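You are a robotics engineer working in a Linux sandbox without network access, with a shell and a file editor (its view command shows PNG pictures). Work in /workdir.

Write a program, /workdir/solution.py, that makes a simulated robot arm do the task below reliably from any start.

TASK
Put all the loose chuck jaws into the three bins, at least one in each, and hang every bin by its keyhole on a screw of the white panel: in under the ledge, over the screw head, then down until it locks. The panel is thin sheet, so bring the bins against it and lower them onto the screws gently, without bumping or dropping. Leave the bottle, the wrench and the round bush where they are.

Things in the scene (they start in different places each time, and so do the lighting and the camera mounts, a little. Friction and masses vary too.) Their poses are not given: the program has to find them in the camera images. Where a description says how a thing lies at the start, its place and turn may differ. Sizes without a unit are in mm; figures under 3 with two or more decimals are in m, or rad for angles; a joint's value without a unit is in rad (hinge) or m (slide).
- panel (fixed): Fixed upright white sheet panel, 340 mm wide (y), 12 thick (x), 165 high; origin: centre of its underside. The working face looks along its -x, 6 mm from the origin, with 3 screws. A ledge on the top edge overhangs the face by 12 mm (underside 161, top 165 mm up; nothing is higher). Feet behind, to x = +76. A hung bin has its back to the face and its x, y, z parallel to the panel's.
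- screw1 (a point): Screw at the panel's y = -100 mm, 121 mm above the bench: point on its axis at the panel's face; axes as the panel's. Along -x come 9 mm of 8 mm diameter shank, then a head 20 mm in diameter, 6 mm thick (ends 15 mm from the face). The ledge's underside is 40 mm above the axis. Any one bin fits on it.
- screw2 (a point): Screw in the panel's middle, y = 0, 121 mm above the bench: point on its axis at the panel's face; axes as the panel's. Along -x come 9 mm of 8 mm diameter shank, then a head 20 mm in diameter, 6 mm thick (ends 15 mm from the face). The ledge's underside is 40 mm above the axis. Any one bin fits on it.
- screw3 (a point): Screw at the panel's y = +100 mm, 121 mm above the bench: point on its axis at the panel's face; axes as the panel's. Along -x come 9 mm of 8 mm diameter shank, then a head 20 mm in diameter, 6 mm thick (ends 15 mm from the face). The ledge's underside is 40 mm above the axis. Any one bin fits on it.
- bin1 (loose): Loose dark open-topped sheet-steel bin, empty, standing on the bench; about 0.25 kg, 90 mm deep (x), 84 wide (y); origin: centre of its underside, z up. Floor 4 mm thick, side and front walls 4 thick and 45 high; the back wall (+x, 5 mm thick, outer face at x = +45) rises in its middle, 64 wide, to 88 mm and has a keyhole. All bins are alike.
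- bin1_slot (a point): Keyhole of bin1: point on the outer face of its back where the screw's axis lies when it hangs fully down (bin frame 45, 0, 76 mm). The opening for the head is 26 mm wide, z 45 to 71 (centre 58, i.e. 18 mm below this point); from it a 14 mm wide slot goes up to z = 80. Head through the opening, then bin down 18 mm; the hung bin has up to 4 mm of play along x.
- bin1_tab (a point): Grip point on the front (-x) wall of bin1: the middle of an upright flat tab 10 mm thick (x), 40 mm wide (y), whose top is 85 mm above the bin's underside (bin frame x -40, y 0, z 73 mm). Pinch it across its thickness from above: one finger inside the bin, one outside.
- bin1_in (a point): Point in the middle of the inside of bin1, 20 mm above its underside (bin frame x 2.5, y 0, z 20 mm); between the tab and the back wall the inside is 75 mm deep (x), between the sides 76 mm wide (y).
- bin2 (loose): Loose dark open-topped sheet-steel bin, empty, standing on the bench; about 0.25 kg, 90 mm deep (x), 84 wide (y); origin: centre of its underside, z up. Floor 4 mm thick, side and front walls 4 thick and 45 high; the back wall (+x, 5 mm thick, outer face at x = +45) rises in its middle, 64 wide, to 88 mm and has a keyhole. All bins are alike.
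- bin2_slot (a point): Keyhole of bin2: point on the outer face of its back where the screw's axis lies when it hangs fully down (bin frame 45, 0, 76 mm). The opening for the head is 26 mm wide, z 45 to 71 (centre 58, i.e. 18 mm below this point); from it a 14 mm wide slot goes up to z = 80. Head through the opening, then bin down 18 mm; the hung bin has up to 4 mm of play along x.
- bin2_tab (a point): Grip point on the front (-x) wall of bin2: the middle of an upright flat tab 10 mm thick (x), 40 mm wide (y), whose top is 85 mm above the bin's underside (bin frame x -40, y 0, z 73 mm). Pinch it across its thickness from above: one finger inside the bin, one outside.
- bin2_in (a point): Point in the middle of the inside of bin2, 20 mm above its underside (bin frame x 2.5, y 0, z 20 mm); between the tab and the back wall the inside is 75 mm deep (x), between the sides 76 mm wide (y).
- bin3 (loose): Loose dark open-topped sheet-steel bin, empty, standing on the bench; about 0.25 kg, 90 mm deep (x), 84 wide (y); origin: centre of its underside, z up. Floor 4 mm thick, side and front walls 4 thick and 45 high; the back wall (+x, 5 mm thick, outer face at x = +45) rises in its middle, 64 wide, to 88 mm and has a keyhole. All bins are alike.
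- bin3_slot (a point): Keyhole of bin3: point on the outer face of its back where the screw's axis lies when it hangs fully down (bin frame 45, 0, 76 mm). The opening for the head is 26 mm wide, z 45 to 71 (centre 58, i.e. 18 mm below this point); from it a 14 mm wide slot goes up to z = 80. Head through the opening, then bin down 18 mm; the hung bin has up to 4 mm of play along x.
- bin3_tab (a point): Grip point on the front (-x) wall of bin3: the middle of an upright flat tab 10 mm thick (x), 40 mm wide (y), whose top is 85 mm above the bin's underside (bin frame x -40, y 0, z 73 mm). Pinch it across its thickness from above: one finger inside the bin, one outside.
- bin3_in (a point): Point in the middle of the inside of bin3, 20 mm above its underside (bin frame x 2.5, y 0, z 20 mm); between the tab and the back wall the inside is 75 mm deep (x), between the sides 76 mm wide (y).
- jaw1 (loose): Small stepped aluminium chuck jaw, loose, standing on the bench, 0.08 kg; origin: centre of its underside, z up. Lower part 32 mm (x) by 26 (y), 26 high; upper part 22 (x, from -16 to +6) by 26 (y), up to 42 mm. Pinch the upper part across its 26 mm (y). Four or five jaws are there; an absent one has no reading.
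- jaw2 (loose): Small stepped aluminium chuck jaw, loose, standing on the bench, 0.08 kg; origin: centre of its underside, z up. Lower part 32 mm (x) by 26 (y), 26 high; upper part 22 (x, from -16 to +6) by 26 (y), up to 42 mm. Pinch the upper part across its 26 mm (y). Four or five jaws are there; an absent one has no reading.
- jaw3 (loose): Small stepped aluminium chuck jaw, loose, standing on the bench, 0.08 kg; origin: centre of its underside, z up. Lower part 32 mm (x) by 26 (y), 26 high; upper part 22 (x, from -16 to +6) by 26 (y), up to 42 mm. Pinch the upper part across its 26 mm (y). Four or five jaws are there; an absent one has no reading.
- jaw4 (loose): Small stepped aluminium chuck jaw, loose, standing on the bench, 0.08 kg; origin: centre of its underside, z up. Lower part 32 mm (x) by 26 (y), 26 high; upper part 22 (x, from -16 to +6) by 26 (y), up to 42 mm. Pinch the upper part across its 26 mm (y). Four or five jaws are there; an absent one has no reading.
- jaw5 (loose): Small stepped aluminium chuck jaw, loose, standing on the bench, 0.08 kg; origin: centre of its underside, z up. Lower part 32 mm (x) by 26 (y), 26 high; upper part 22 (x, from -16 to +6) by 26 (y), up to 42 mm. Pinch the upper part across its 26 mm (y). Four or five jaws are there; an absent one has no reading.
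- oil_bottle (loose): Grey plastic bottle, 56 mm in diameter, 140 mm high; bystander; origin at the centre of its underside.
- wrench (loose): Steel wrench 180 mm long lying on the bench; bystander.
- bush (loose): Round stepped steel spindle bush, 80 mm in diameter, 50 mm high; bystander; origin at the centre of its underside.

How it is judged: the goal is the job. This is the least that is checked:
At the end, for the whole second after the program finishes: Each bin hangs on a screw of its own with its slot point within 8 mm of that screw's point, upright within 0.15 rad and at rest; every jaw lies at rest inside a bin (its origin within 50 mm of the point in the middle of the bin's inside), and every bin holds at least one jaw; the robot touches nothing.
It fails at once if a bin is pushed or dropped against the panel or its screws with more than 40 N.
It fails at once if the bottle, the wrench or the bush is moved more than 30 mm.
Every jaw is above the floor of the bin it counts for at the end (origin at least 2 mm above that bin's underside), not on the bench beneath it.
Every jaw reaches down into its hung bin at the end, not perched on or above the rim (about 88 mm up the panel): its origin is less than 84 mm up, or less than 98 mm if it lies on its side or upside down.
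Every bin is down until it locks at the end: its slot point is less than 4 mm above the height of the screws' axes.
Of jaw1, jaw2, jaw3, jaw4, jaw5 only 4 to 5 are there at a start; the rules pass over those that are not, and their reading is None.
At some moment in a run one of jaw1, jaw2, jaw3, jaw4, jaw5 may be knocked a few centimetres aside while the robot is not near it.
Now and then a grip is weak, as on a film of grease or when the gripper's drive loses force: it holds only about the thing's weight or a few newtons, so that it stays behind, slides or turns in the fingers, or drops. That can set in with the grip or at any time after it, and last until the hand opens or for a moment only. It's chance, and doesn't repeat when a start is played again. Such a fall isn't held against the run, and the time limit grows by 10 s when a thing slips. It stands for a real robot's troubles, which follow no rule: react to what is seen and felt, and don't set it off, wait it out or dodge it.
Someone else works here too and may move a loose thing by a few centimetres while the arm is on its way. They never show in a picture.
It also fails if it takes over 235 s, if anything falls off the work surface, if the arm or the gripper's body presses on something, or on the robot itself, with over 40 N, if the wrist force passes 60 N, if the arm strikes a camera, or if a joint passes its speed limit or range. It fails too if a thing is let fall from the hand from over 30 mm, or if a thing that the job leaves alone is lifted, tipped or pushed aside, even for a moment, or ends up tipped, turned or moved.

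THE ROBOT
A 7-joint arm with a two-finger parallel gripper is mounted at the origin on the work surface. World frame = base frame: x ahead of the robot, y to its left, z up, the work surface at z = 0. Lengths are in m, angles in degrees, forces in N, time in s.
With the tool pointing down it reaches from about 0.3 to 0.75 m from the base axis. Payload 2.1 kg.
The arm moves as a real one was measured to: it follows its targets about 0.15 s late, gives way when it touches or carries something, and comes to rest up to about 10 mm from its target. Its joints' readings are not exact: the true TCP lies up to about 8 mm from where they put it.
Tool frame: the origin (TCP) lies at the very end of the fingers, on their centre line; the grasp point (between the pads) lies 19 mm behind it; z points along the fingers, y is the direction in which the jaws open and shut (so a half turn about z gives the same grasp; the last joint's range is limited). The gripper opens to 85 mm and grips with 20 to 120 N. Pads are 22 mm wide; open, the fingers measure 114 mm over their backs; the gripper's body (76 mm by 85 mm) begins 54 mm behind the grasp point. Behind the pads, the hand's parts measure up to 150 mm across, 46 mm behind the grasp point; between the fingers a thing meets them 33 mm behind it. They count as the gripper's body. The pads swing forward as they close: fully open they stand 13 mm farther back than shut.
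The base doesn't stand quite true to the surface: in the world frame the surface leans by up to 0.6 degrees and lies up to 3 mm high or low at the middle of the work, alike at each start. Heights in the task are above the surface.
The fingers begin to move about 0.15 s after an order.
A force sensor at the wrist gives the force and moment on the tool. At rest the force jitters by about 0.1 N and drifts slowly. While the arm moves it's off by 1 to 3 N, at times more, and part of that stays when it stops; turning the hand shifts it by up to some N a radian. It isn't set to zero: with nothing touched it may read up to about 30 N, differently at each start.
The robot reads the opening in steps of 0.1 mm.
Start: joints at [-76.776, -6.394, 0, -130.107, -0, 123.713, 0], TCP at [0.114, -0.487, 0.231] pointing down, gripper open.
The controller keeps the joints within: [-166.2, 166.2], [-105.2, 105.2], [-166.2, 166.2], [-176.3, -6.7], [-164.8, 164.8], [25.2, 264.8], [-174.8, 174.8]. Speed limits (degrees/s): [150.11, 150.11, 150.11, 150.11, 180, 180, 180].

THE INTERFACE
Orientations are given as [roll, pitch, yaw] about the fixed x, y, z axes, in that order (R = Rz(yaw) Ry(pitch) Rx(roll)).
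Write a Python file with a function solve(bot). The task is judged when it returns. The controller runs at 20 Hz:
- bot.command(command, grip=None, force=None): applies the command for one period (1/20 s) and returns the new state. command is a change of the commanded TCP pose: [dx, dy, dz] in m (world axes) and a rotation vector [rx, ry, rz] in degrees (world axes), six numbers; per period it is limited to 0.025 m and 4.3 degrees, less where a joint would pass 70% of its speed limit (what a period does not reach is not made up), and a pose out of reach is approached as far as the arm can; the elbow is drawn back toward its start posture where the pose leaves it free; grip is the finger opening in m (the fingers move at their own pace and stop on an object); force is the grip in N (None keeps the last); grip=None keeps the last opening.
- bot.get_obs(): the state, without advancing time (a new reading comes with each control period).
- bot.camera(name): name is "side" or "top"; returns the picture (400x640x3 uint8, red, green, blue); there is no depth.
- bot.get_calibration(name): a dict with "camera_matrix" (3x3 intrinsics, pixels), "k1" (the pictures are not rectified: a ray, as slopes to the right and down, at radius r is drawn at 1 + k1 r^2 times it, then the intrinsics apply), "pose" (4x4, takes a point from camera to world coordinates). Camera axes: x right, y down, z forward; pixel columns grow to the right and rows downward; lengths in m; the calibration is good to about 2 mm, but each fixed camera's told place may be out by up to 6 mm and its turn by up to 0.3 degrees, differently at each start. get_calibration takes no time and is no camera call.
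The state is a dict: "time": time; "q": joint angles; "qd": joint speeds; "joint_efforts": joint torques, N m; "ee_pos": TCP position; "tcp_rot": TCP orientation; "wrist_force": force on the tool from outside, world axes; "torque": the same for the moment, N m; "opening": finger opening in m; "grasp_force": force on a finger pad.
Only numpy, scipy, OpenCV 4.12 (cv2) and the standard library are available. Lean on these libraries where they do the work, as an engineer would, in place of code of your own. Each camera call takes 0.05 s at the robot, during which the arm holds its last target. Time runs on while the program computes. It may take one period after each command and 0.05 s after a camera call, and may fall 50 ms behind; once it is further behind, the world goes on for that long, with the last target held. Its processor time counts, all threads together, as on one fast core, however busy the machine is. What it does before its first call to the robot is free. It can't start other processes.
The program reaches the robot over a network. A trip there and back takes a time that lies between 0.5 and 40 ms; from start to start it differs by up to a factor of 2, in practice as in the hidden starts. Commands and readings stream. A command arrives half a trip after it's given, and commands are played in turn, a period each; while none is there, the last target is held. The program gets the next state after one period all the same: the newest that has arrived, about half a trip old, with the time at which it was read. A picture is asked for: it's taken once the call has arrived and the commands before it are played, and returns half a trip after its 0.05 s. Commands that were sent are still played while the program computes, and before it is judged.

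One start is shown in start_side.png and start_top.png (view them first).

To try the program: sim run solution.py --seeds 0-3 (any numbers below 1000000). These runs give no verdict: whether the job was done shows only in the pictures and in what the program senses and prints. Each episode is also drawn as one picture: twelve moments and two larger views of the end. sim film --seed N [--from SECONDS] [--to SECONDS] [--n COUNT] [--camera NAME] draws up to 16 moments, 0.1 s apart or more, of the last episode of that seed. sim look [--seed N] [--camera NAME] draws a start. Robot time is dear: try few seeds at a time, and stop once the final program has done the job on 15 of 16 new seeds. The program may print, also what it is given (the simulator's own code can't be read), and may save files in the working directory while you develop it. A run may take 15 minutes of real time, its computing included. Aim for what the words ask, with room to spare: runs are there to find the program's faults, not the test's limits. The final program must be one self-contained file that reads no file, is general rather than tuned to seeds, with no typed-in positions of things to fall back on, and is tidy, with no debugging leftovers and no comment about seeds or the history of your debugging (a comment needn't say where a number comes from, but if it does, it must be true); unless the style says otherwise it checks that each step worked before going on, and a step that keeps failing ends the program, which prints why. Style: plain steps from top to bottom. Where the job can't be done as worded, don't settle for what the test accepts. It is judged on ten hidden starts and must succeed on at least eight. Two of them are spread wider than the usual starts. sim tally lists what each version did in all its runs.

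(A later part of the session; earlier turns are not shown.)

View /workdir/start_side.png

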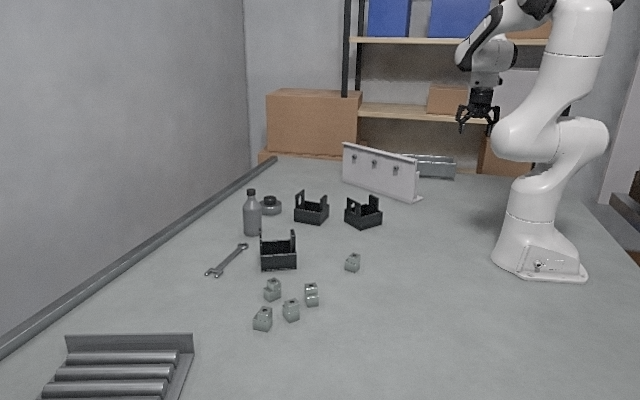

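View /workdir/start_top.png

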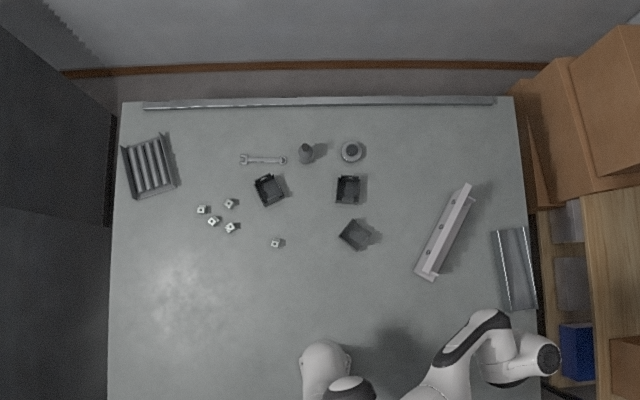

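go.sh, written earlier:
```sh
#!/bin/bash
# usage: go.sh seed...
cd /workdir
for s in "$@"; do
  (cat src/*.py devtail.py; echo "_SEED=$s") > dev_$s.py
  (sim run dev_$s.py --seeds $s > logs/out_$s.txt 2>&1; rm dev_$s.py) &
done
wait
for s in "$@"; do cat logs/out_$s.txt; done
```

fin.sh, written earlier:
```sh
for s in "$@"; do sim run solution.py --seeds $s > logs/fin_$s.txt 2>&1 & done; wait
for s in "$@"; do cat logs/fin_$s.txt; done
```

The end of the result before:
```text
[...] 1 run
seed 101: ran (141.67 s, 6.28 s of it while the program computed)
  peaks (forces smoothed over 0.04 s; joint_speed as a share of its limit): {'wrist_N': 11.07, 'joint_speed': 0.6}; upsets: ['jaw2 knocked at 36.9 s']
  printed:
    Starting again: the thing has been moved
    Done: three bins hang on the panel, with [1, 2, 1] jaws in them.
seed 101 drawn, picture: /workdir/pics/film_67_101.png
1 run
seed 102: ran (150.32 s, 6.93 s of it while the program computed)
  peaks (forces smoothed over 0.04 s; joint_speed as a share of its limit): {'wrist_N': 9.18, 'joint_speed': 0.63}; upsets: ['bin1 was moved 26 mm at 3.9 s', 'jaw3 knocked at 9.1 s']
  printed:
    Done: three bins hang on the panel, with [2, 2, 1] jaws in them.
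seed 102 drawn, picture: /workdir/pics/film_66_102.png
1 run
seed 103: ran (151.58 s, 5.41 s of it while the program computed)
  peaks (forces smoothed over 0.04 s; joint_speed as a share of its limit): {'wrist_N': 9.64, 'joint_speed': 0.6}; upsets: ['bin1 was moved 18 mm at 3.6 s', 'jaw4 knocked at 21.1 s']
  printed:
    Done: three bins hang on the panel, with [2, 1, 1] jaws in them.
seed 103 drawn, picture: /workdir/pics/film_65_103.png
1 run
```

```bash
cd /workdir; cat > ends.py <<'E'
import cv2,glob,sys,numpy as np
ims=[]
for s in sys.argv[1:]:
    f=max(glob.glob(f'pics/film_*_{s}.png'),key=lambda f:int(f.split('_')[1]));im=cv2.imread(f);H,W=im.shape[:2]
    top=im[675:, :600][120:340,150:480];side=im[675:,600:][130:270,240:450]
    a=cv2.resize(top,(930,620),interpolation=cv2.INTER_CUBIC)[40:540];b=cv2.resize(side,(930,620),interpolation=cv2.INTER_CUBIC)[40:540]
    o=(255*(np.hstack([a,b])/255.)**.7).astype(np.uint8);cv2.putText(o,s,(5,30),0,1,(0,255,255),2);ims.append(o)
cv2.imwrite('a.png',np.vstack(ims))
E
python ends.py 100 101 102 103
```

View /workdir/a.png

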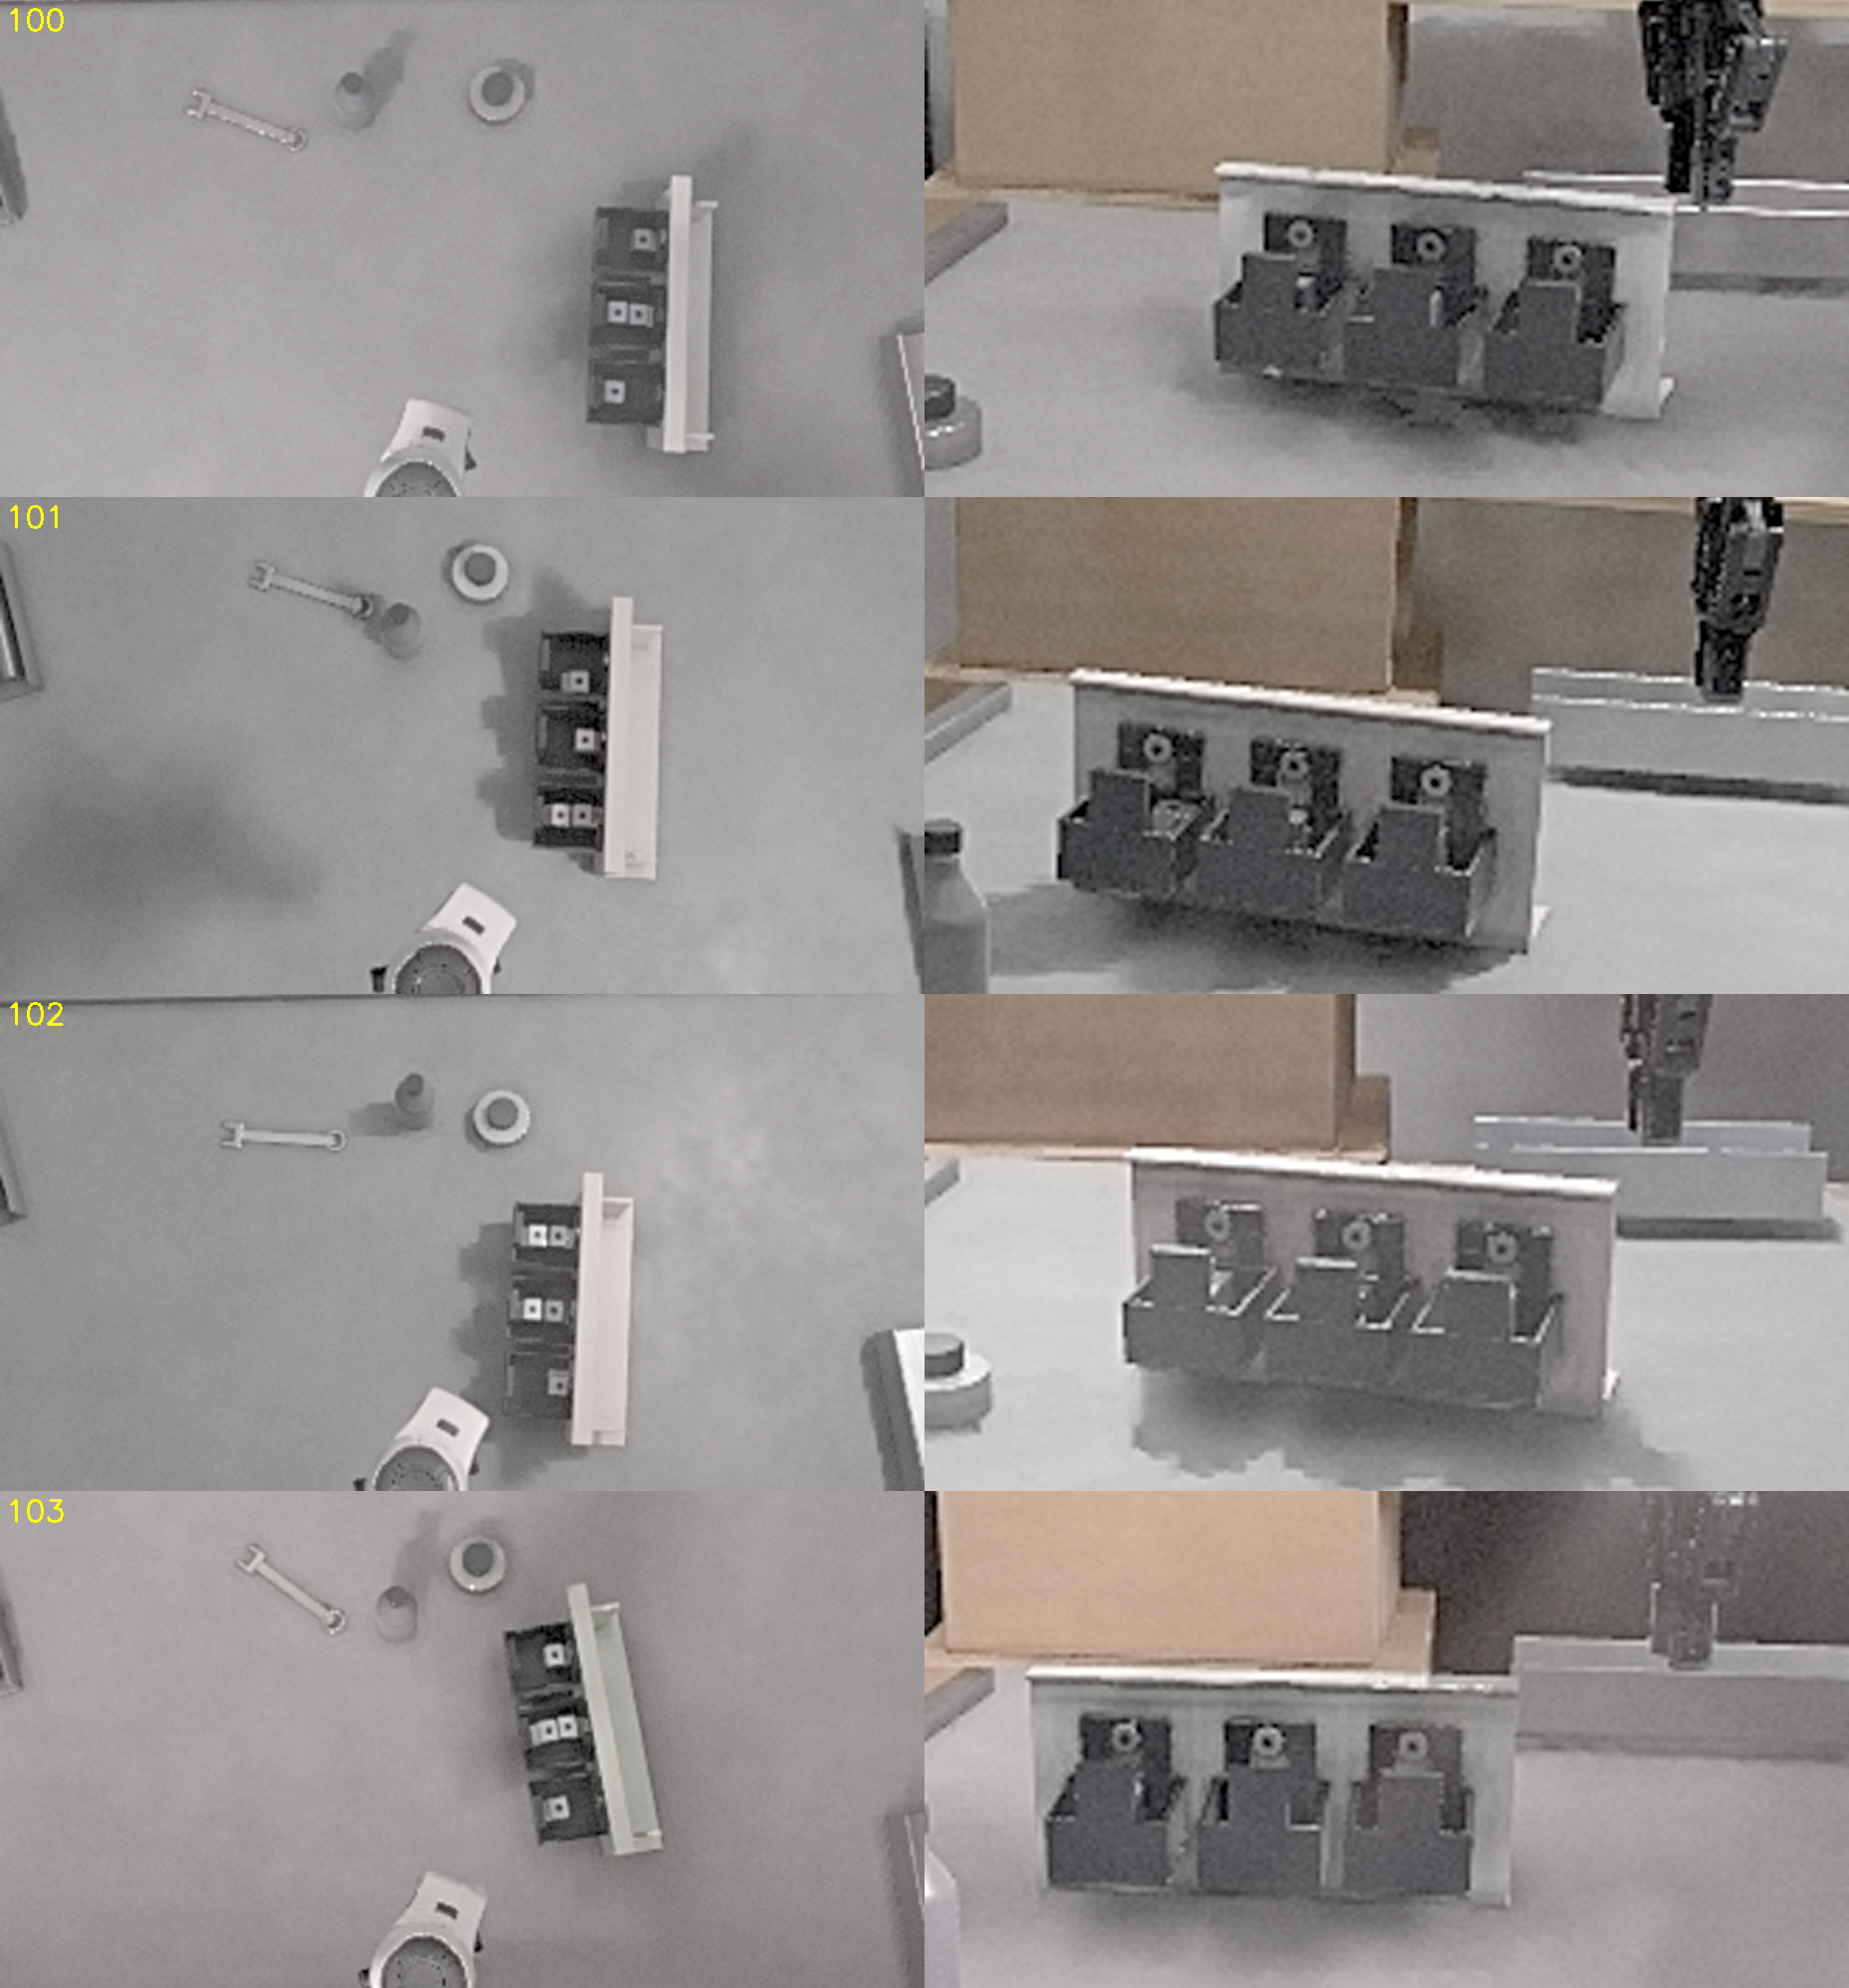

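```bash
cd /workdir; sh fin.sh 104 105 106 107; python ends.py 104 105 106 107
```

View /workdir/a.png

```text
seed 104: ran (147.99 s, 6.51 s of it while the program computed)
  peaks (forces smoothed over 0.04 s; joint_speed as a share of its limit): {'wrist_N': 7.0, 'joint_speed': 0.6}; upsets: ['jaw2 knocked at 35.0 s']
  printed:
    Starting again: the fingers shut to 4 mm, which isn't the thing's width
    Done: three bins hang on the panel, with [2, 1, 1] jaws in them.
seed 104 drawn, picture: /workdir/pics/film_70_104.png
1 run
seed 105: ran (123.59 s, 6.13 s of it while the program computed)
  peaks (forces smoothed over 0.04 s; joint_speed as a share of its limit): {'wrist_N': 12.66, 'joint_speed': 0.58}; upsets: ['bin1 was moved 29 mm at 14.0 s', 'jaw3 knocked at 28.7 s']
  printed:
    Stopped: the hand can't get to a jaw without touching a thing that is to be left alone
seed 105 drawn, picture: /workdir/pics/film_71_105.png
1 run
seed 106: ran (137.02 s, 6.87 s of it while the program computed)
  peaks (forces smoothed over 0.04 s; joint_speed as a share of its limit): {'wrist_N': 11.11, 'joint_speed': 0.62}; upsets: ['jaw2 knocked at 37.7 s']
  printed:
    Done: three bins hang on the panel, with [1, 1, 2] jaws in them.
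seed 106 drawn, picture: /workdir/pics/film_72_106.png
1 run
seed 107: ran (178.47 s, 7.3 s of it while the program computed)
  peaks (forces smoothed over 0.04 s; joint_speed as a share of its limit): {'wrist_N': 17.74, 'joint_speed': 0.61}; upsets: ['jaw2 knocked at 44.6 s']
  printed:
    Starting again: the jaw won't go into the bin
    Done: three bins hang on the panel, with [2, 2, 1] jaws in them.
seed 107 drawn, picture: /workdir/pics/film_69_107.png
1 run
```

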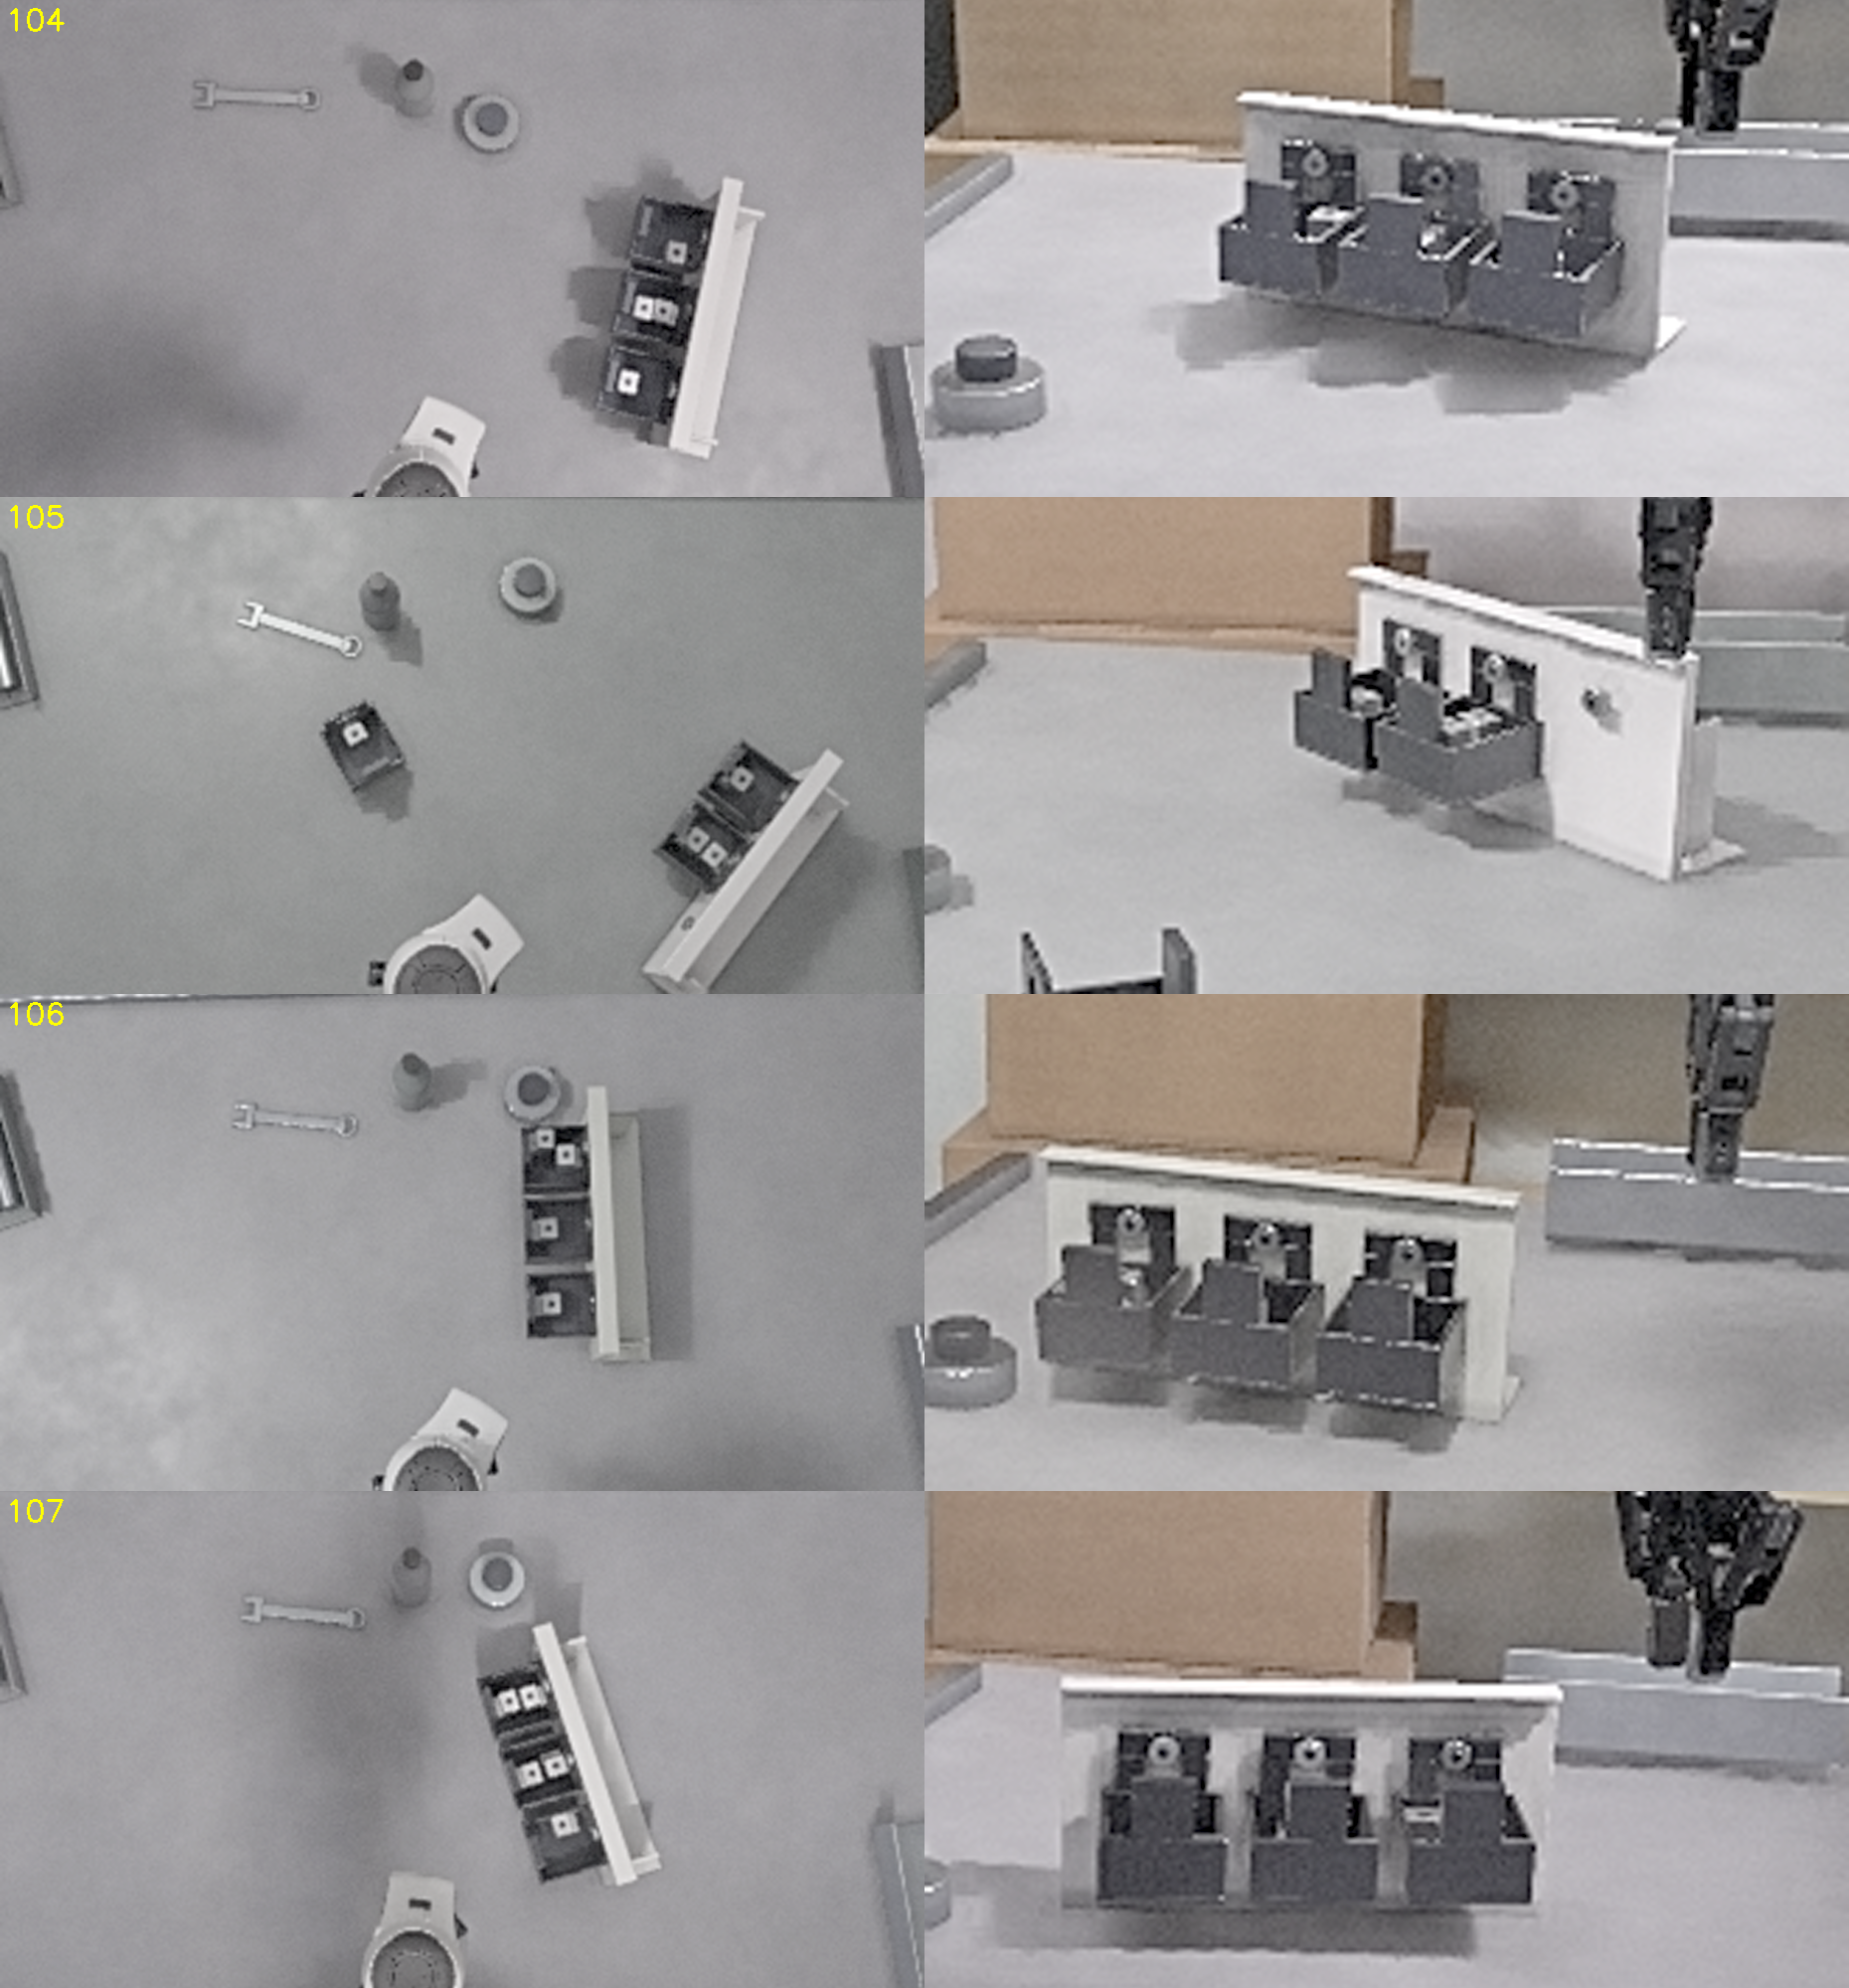

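```bash
cd /workdir; ./go.sh 105 107
```

```text
seed 105: ran (152.82 s, 9.75 s of it while the program computed)
  peaks (forces smoothed over 0.04 s; joint_speed as a share of its limit): {'wrist_N': 11.47, 'joint_speed': 0.58}; upsets: ['bin1 was moved 29 mm at 15.2 s', 'jaw3 knocked at 24.4 s']
  printed:
    [0.62 0.51 0.51 0.17] panel [2.18 2.98] [0. 0.]
    calib [ 1.   1.3 -0.2 -0.5  0.8 -0.5 -0.8 -0.  -1.  -0.3 -0.6  0.6 -0.5 -0.1 -0.7 -0.   1.5  0.  -0.8  0.1 -0.3 -0.1 -0.2] [-0.19  0.17  0.1 ] [ 0.4   0.01  0.22 -0.03  0.01  0.02 -0.01  0.42 -0.15]
    [0.64 0.52 0.52 0.17]    refound [array([ 0.69, -0.1 ]), array([0.57, 0.1 ]), array([ 0.49, -0.11])] [0.86 0.99 0.82] [114.  36.  87.]
    22.9 jaw [0.38 0.29] -178 26 to [ 0.49 -0.11] 1 [(0, 75, 75), (0, 75, 75), (0, 75, 75)]
       hole [-0.14  0.  ]    picked 25.5 [0.41 0.37 0.88]
       bin 181 184    placed True 0.5 True
       carry 0.4808093011379242 [-1.44 -1.89] [-0.04 -0.86] -0.66
    38.8 jaw [0.54 0.31] 55 26 to [ 0.49 -0.11] -1 [(0, 75, 75), (0, 75, 75), (1, 11, 40)]
       hole [-0.1   0.03]    picked 25.1 [ 0.91 -0.3   1.08]
       bin 176 176    placed True 0.0 True
       carry 0.46372610330581665 [-1.27  1.05] [ 0.17 -0.83 -1.05  0.73] -0.61
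    53.7 jaw [0.65 0.21] 66 26 to [0.57 0.1 ] 1 [(0, 75, 75), (0, 75, 75), (2, 11, 7)]
       hole [0.01 0.34]    picked 25.1 [ 0.55 -0.49  1.12]
       bin 161 165    placed True 0.2 True
       carry 0.5160509347915649 [-0.73  0.46] [ 0.3  -0.87 -0.91  0.83 -0.47  0.54] -0.68
    68.5 jaw [0.37 0.39] -80 26 to [ 0.69 -0.1 ] -1 [(0, 75, 75), (1, 8, 43), (2, 10, 7)]
       hole [-0.35  0.13]    picked 25.1 [0.3  0.63 0.83]
    74.9 UPSET 0.000266 0.0 Starting again: the grip gave way
    77.6 jaw [0.38 0.4 ] -79 26 to [ 0.69 -0.1 ] -1 [(0, 75, 75), (1, 8, 43), (2, 11, 7)]
       hole [-0.27  0.19]    picked 25.1 [0.79 0.37 0.99]
       bin 111 117    placed True 0.9 True
       carry 0.40271639823913574 [ 0.83 -1.2 ] [ 0.17 -1.09 -1.04  0.94 -0.48  0.57  0.45 -0.46] -0.66
    94.0 bin [ 0.49 -0.11] 154 to [ 0.41 -0.38]
       bin 183 183    picked 8.6 [ 0.42 -0.55  0.24]
       held 0.85 [1.25 0.   0.01] [91. 91. 91. 86. 56. 27. 11.  6.  5.  5.  4.  5.  5.]
       before [-21.26  -0.27   0.1 ]   in [ 2.22 -0.15 -0.5 ]   down [  0.05   1.   -17.93] 6.1
       hung [0.77 0.44 0.3 ] True
    112.8 bin [ 0.69 -0.1 ] 91 to [ 0.49 -0.45]
       bin 115 125    picked 8.6 [ 0.23 -0.22 -0.18]
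       held 0.9 [ 0.87  0.   -0.01] [91. 91. 91. 89. 61. 32. 14. 10. 10. 10.  9.  6.  3.]
       before [-20.61  -0.2    0.23]   in [ 2.3  -0.33 -0.38]   down [  0.51   1.63 -18.32] 5.1
       hung [0.8  0.47 0.3 ] True
    132.3 bin [0.57 0.1 ] 31 to [ 0.33 -0.32]
       bin 175 179    picked 8.6 [0.51 0.48 0.4 ]
       held 0.75 [0.51 0.   0.03] [76. 74. 71. 70. 48. 26. 17. 12.  9. 12. 17. 22. 24.]
       before [-21.21  -0.21  -0.09]   in [ 2.38 -0.36 -0.19]   down [  0.61   1.88 -17.95] 5.6
       hung [0.62 0.32 0.24] True
    Done: three bins hang on the panel, with [2, 1, 1] jaws in them.
seed 105 drawn, picture: /workdir/pics/film_73_105.png
1 run
seed 107: ran (188.53 s, 9.88 s of it while the program computed)
  peaks (forces smoothed over 0.04 s; joint_speed as a share of its limit): {'wrist_N': 17.71, 'joint_speed': 0.61}; upsets: ['jaw2 knocked at 45.8 s']
  printed:
    [0.6  0.6  0.59 0.08] panel [1.35 2.76] [ 0.  -0.5]
    calib [-0.9 -0.1 -1.3 -0.2 -1.4 -0.   0.1 -1.1  0.2 -0.6  0.3  0.4 -0.1  0.1 -0.3  0.1  1.4  0.2 -0.8  0.  -0.3 -0.   0.2] [-0.21 -0.03  0.35] [ 0.03 -0.02 -0.05  0.07 -0.11 -0.17  0.05  0.03  0.02]
    [0.64 0.62 0.61 0.19]    refound [array([0.59, 0.22]), array([ 0.48, -0.1 ]), array([0.47, 0.08])] [0.97 0.94 0.86] [204.  67.  37.]
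    23.0 jaw [0.51 0.47] -20 26 to [0.59 0.22] 1 [(0, 75, 75), (0, 75, 75), (0, 75, 75)]
       hole [-0.08  0.07]    picked 25.3 [ 0.73 -0.11  0.75]
       bin 181 181    placed True -0.7 True
       carry 0.3509741723537445 [-0.96  0.06] [-0.63  0.17] -0.03
    38.5 jaw [0.46 0.2 ] 100 26 to [0.59 0.22] -1 [(1, 3, 40), (0, 75, 75), (0, 75, 75)]
       hole [ 0.23 -0.15]    picked 25.1 [0.72 0.25 0.96]
       bin 173 173    blocked at 19.0
       blocked at 18.7
       blocked at 19.1
    55.3 UPSET 0.025137000000000003 39.644343964755535 Starting again: the jaw won't go into the bin
    61.4 jaw [0.46 0.36] -76 26 to [0.47 0.07] -1 [(1, 15, 28), (0, 75, 75), (0, 75, 75)]
       hole [-0.13  0.03]    picked 25.1 [0.87 0.3  0.95]
       bin 132 132    placed True -0.5 True
       carry 0.3294603228569031 [-1.03  0.78] [-0.67  0.43 -0.59  0.56] -0.24
    76.4 jaw [0.55 0.38] -128 26 to [0.47 0.07] 1 [(1, 15, 28), (0, 75, 75), (1, 41, 10)]
       hole [ 0.01 -0.05]    picked 25.1 [ 1.24 -0.24  1.08]
       bin 132 132    placed True -0.5 True
       carry 0.2927459478378296 [-0.09 -0.57] [-0.52  0.51 -0.53  0.61 -0.15 -0.19] -0.34
    92.3 jaw [0.53 0.33] -79 26 to [ 0.48 -0.1 ] -1 [(1, 15, 28), (0, 75, 75), (2, 11, 11)]
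       hole [-0.03 -0.03]    picked 25.1 [ 0.57 -0.25  0.87]
       bin 124 124    placed True -0.9 True
       carry 0.3931093215942383 [-0.4   0.58] [-0.46  0.48 -0.52  0.65 -0.19 -0.   -0.16  0.33] -0.42
    107.9 jaw [0.64 0.15] 91 26 to [ 0.49 -0.1 ] 1 [(1, 15, 28), (1, 41, 10), (2, 12, 10)]
       picked 30.2 [0.48 0.52 0.68]
    114.3 UPSET 0.040033 0.0 Starting again: the fingers shut to 30 mm, which isn't the thing's width
    116.5 jaw [0.64 0.15] 127 26 to [ 0.49 -0.1 ] 1 [(1, 15, 28), (1, 41, 10), (2, 11, 10)]
       picked 27.5 [ 0.18 -0.2   0.76]
       bin 127 127    placed True -0.4 True
       carry 0.3145142197608948 [ 0.74 -1.36] [-0.47  0.53 -0.54  0.67 -0.13 -0.14 -0.54  0.6   0.4  -0.99] -0.34
    130.9 bin [ 0.48 -0.1 ] 162 to [ 0.53 -0.21]
       bin 126 127    picked 8.6 [ 0.62 -0.28  0.36]
       held 0.88 [ 2.5   0.   -0.17] [97. 98. 98. 94. 55. 37. 31. 32. 41. 51. 55. 56. 56.]
       before [-21.1    0.27   0.74]   in [ 1.5   0.61 -0.68]   down [  0.4    1.74 -18.05] 6.0
       hung [0.7  0.49 0.4 ] True
    149.6 bin [0.47 0.07] 77 to [ 0.62 -0.18]
       bin 162 164    picked 8.6 [ 0.33 -0.24  0.13]
       held 0.92 [0.8 0.  0.4] [80. 80. 79. 64. 40. 29. 19. 15. 21. 29. 33. 32. 31.]
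       before [-21.46   0.77  -0.15]   in [ 1.59  1.29 -0.83]   down [  0.36   1.44 -18.17] 6.4
       hung [0.62 0.46 0.28] True
    168.4 bin [0.59 0.22] -61 to [ 0.43 -0.24]
       bin 174 182    picked 8.6 [ 0.95 -0.21  0.73]
       held 0.92 [1.13 0.   0.36] [97. 97. 97. 83. 56. 42. 37. 32. 30. 35. 37. 37. 35.]
       before [-21.02   0.84   0.34]   in [ 1.7  -0.07 -0.54]   down [  1.01   1.58 -18.66] 7.5
       hung [0.68 0.48 0.3 ] True
    Done: three bins hang on the panel, with [2, 2, 1] jaws in them.
seed 107 drawn, picture: /workdir/pics/film_74_107.png
1 run
```

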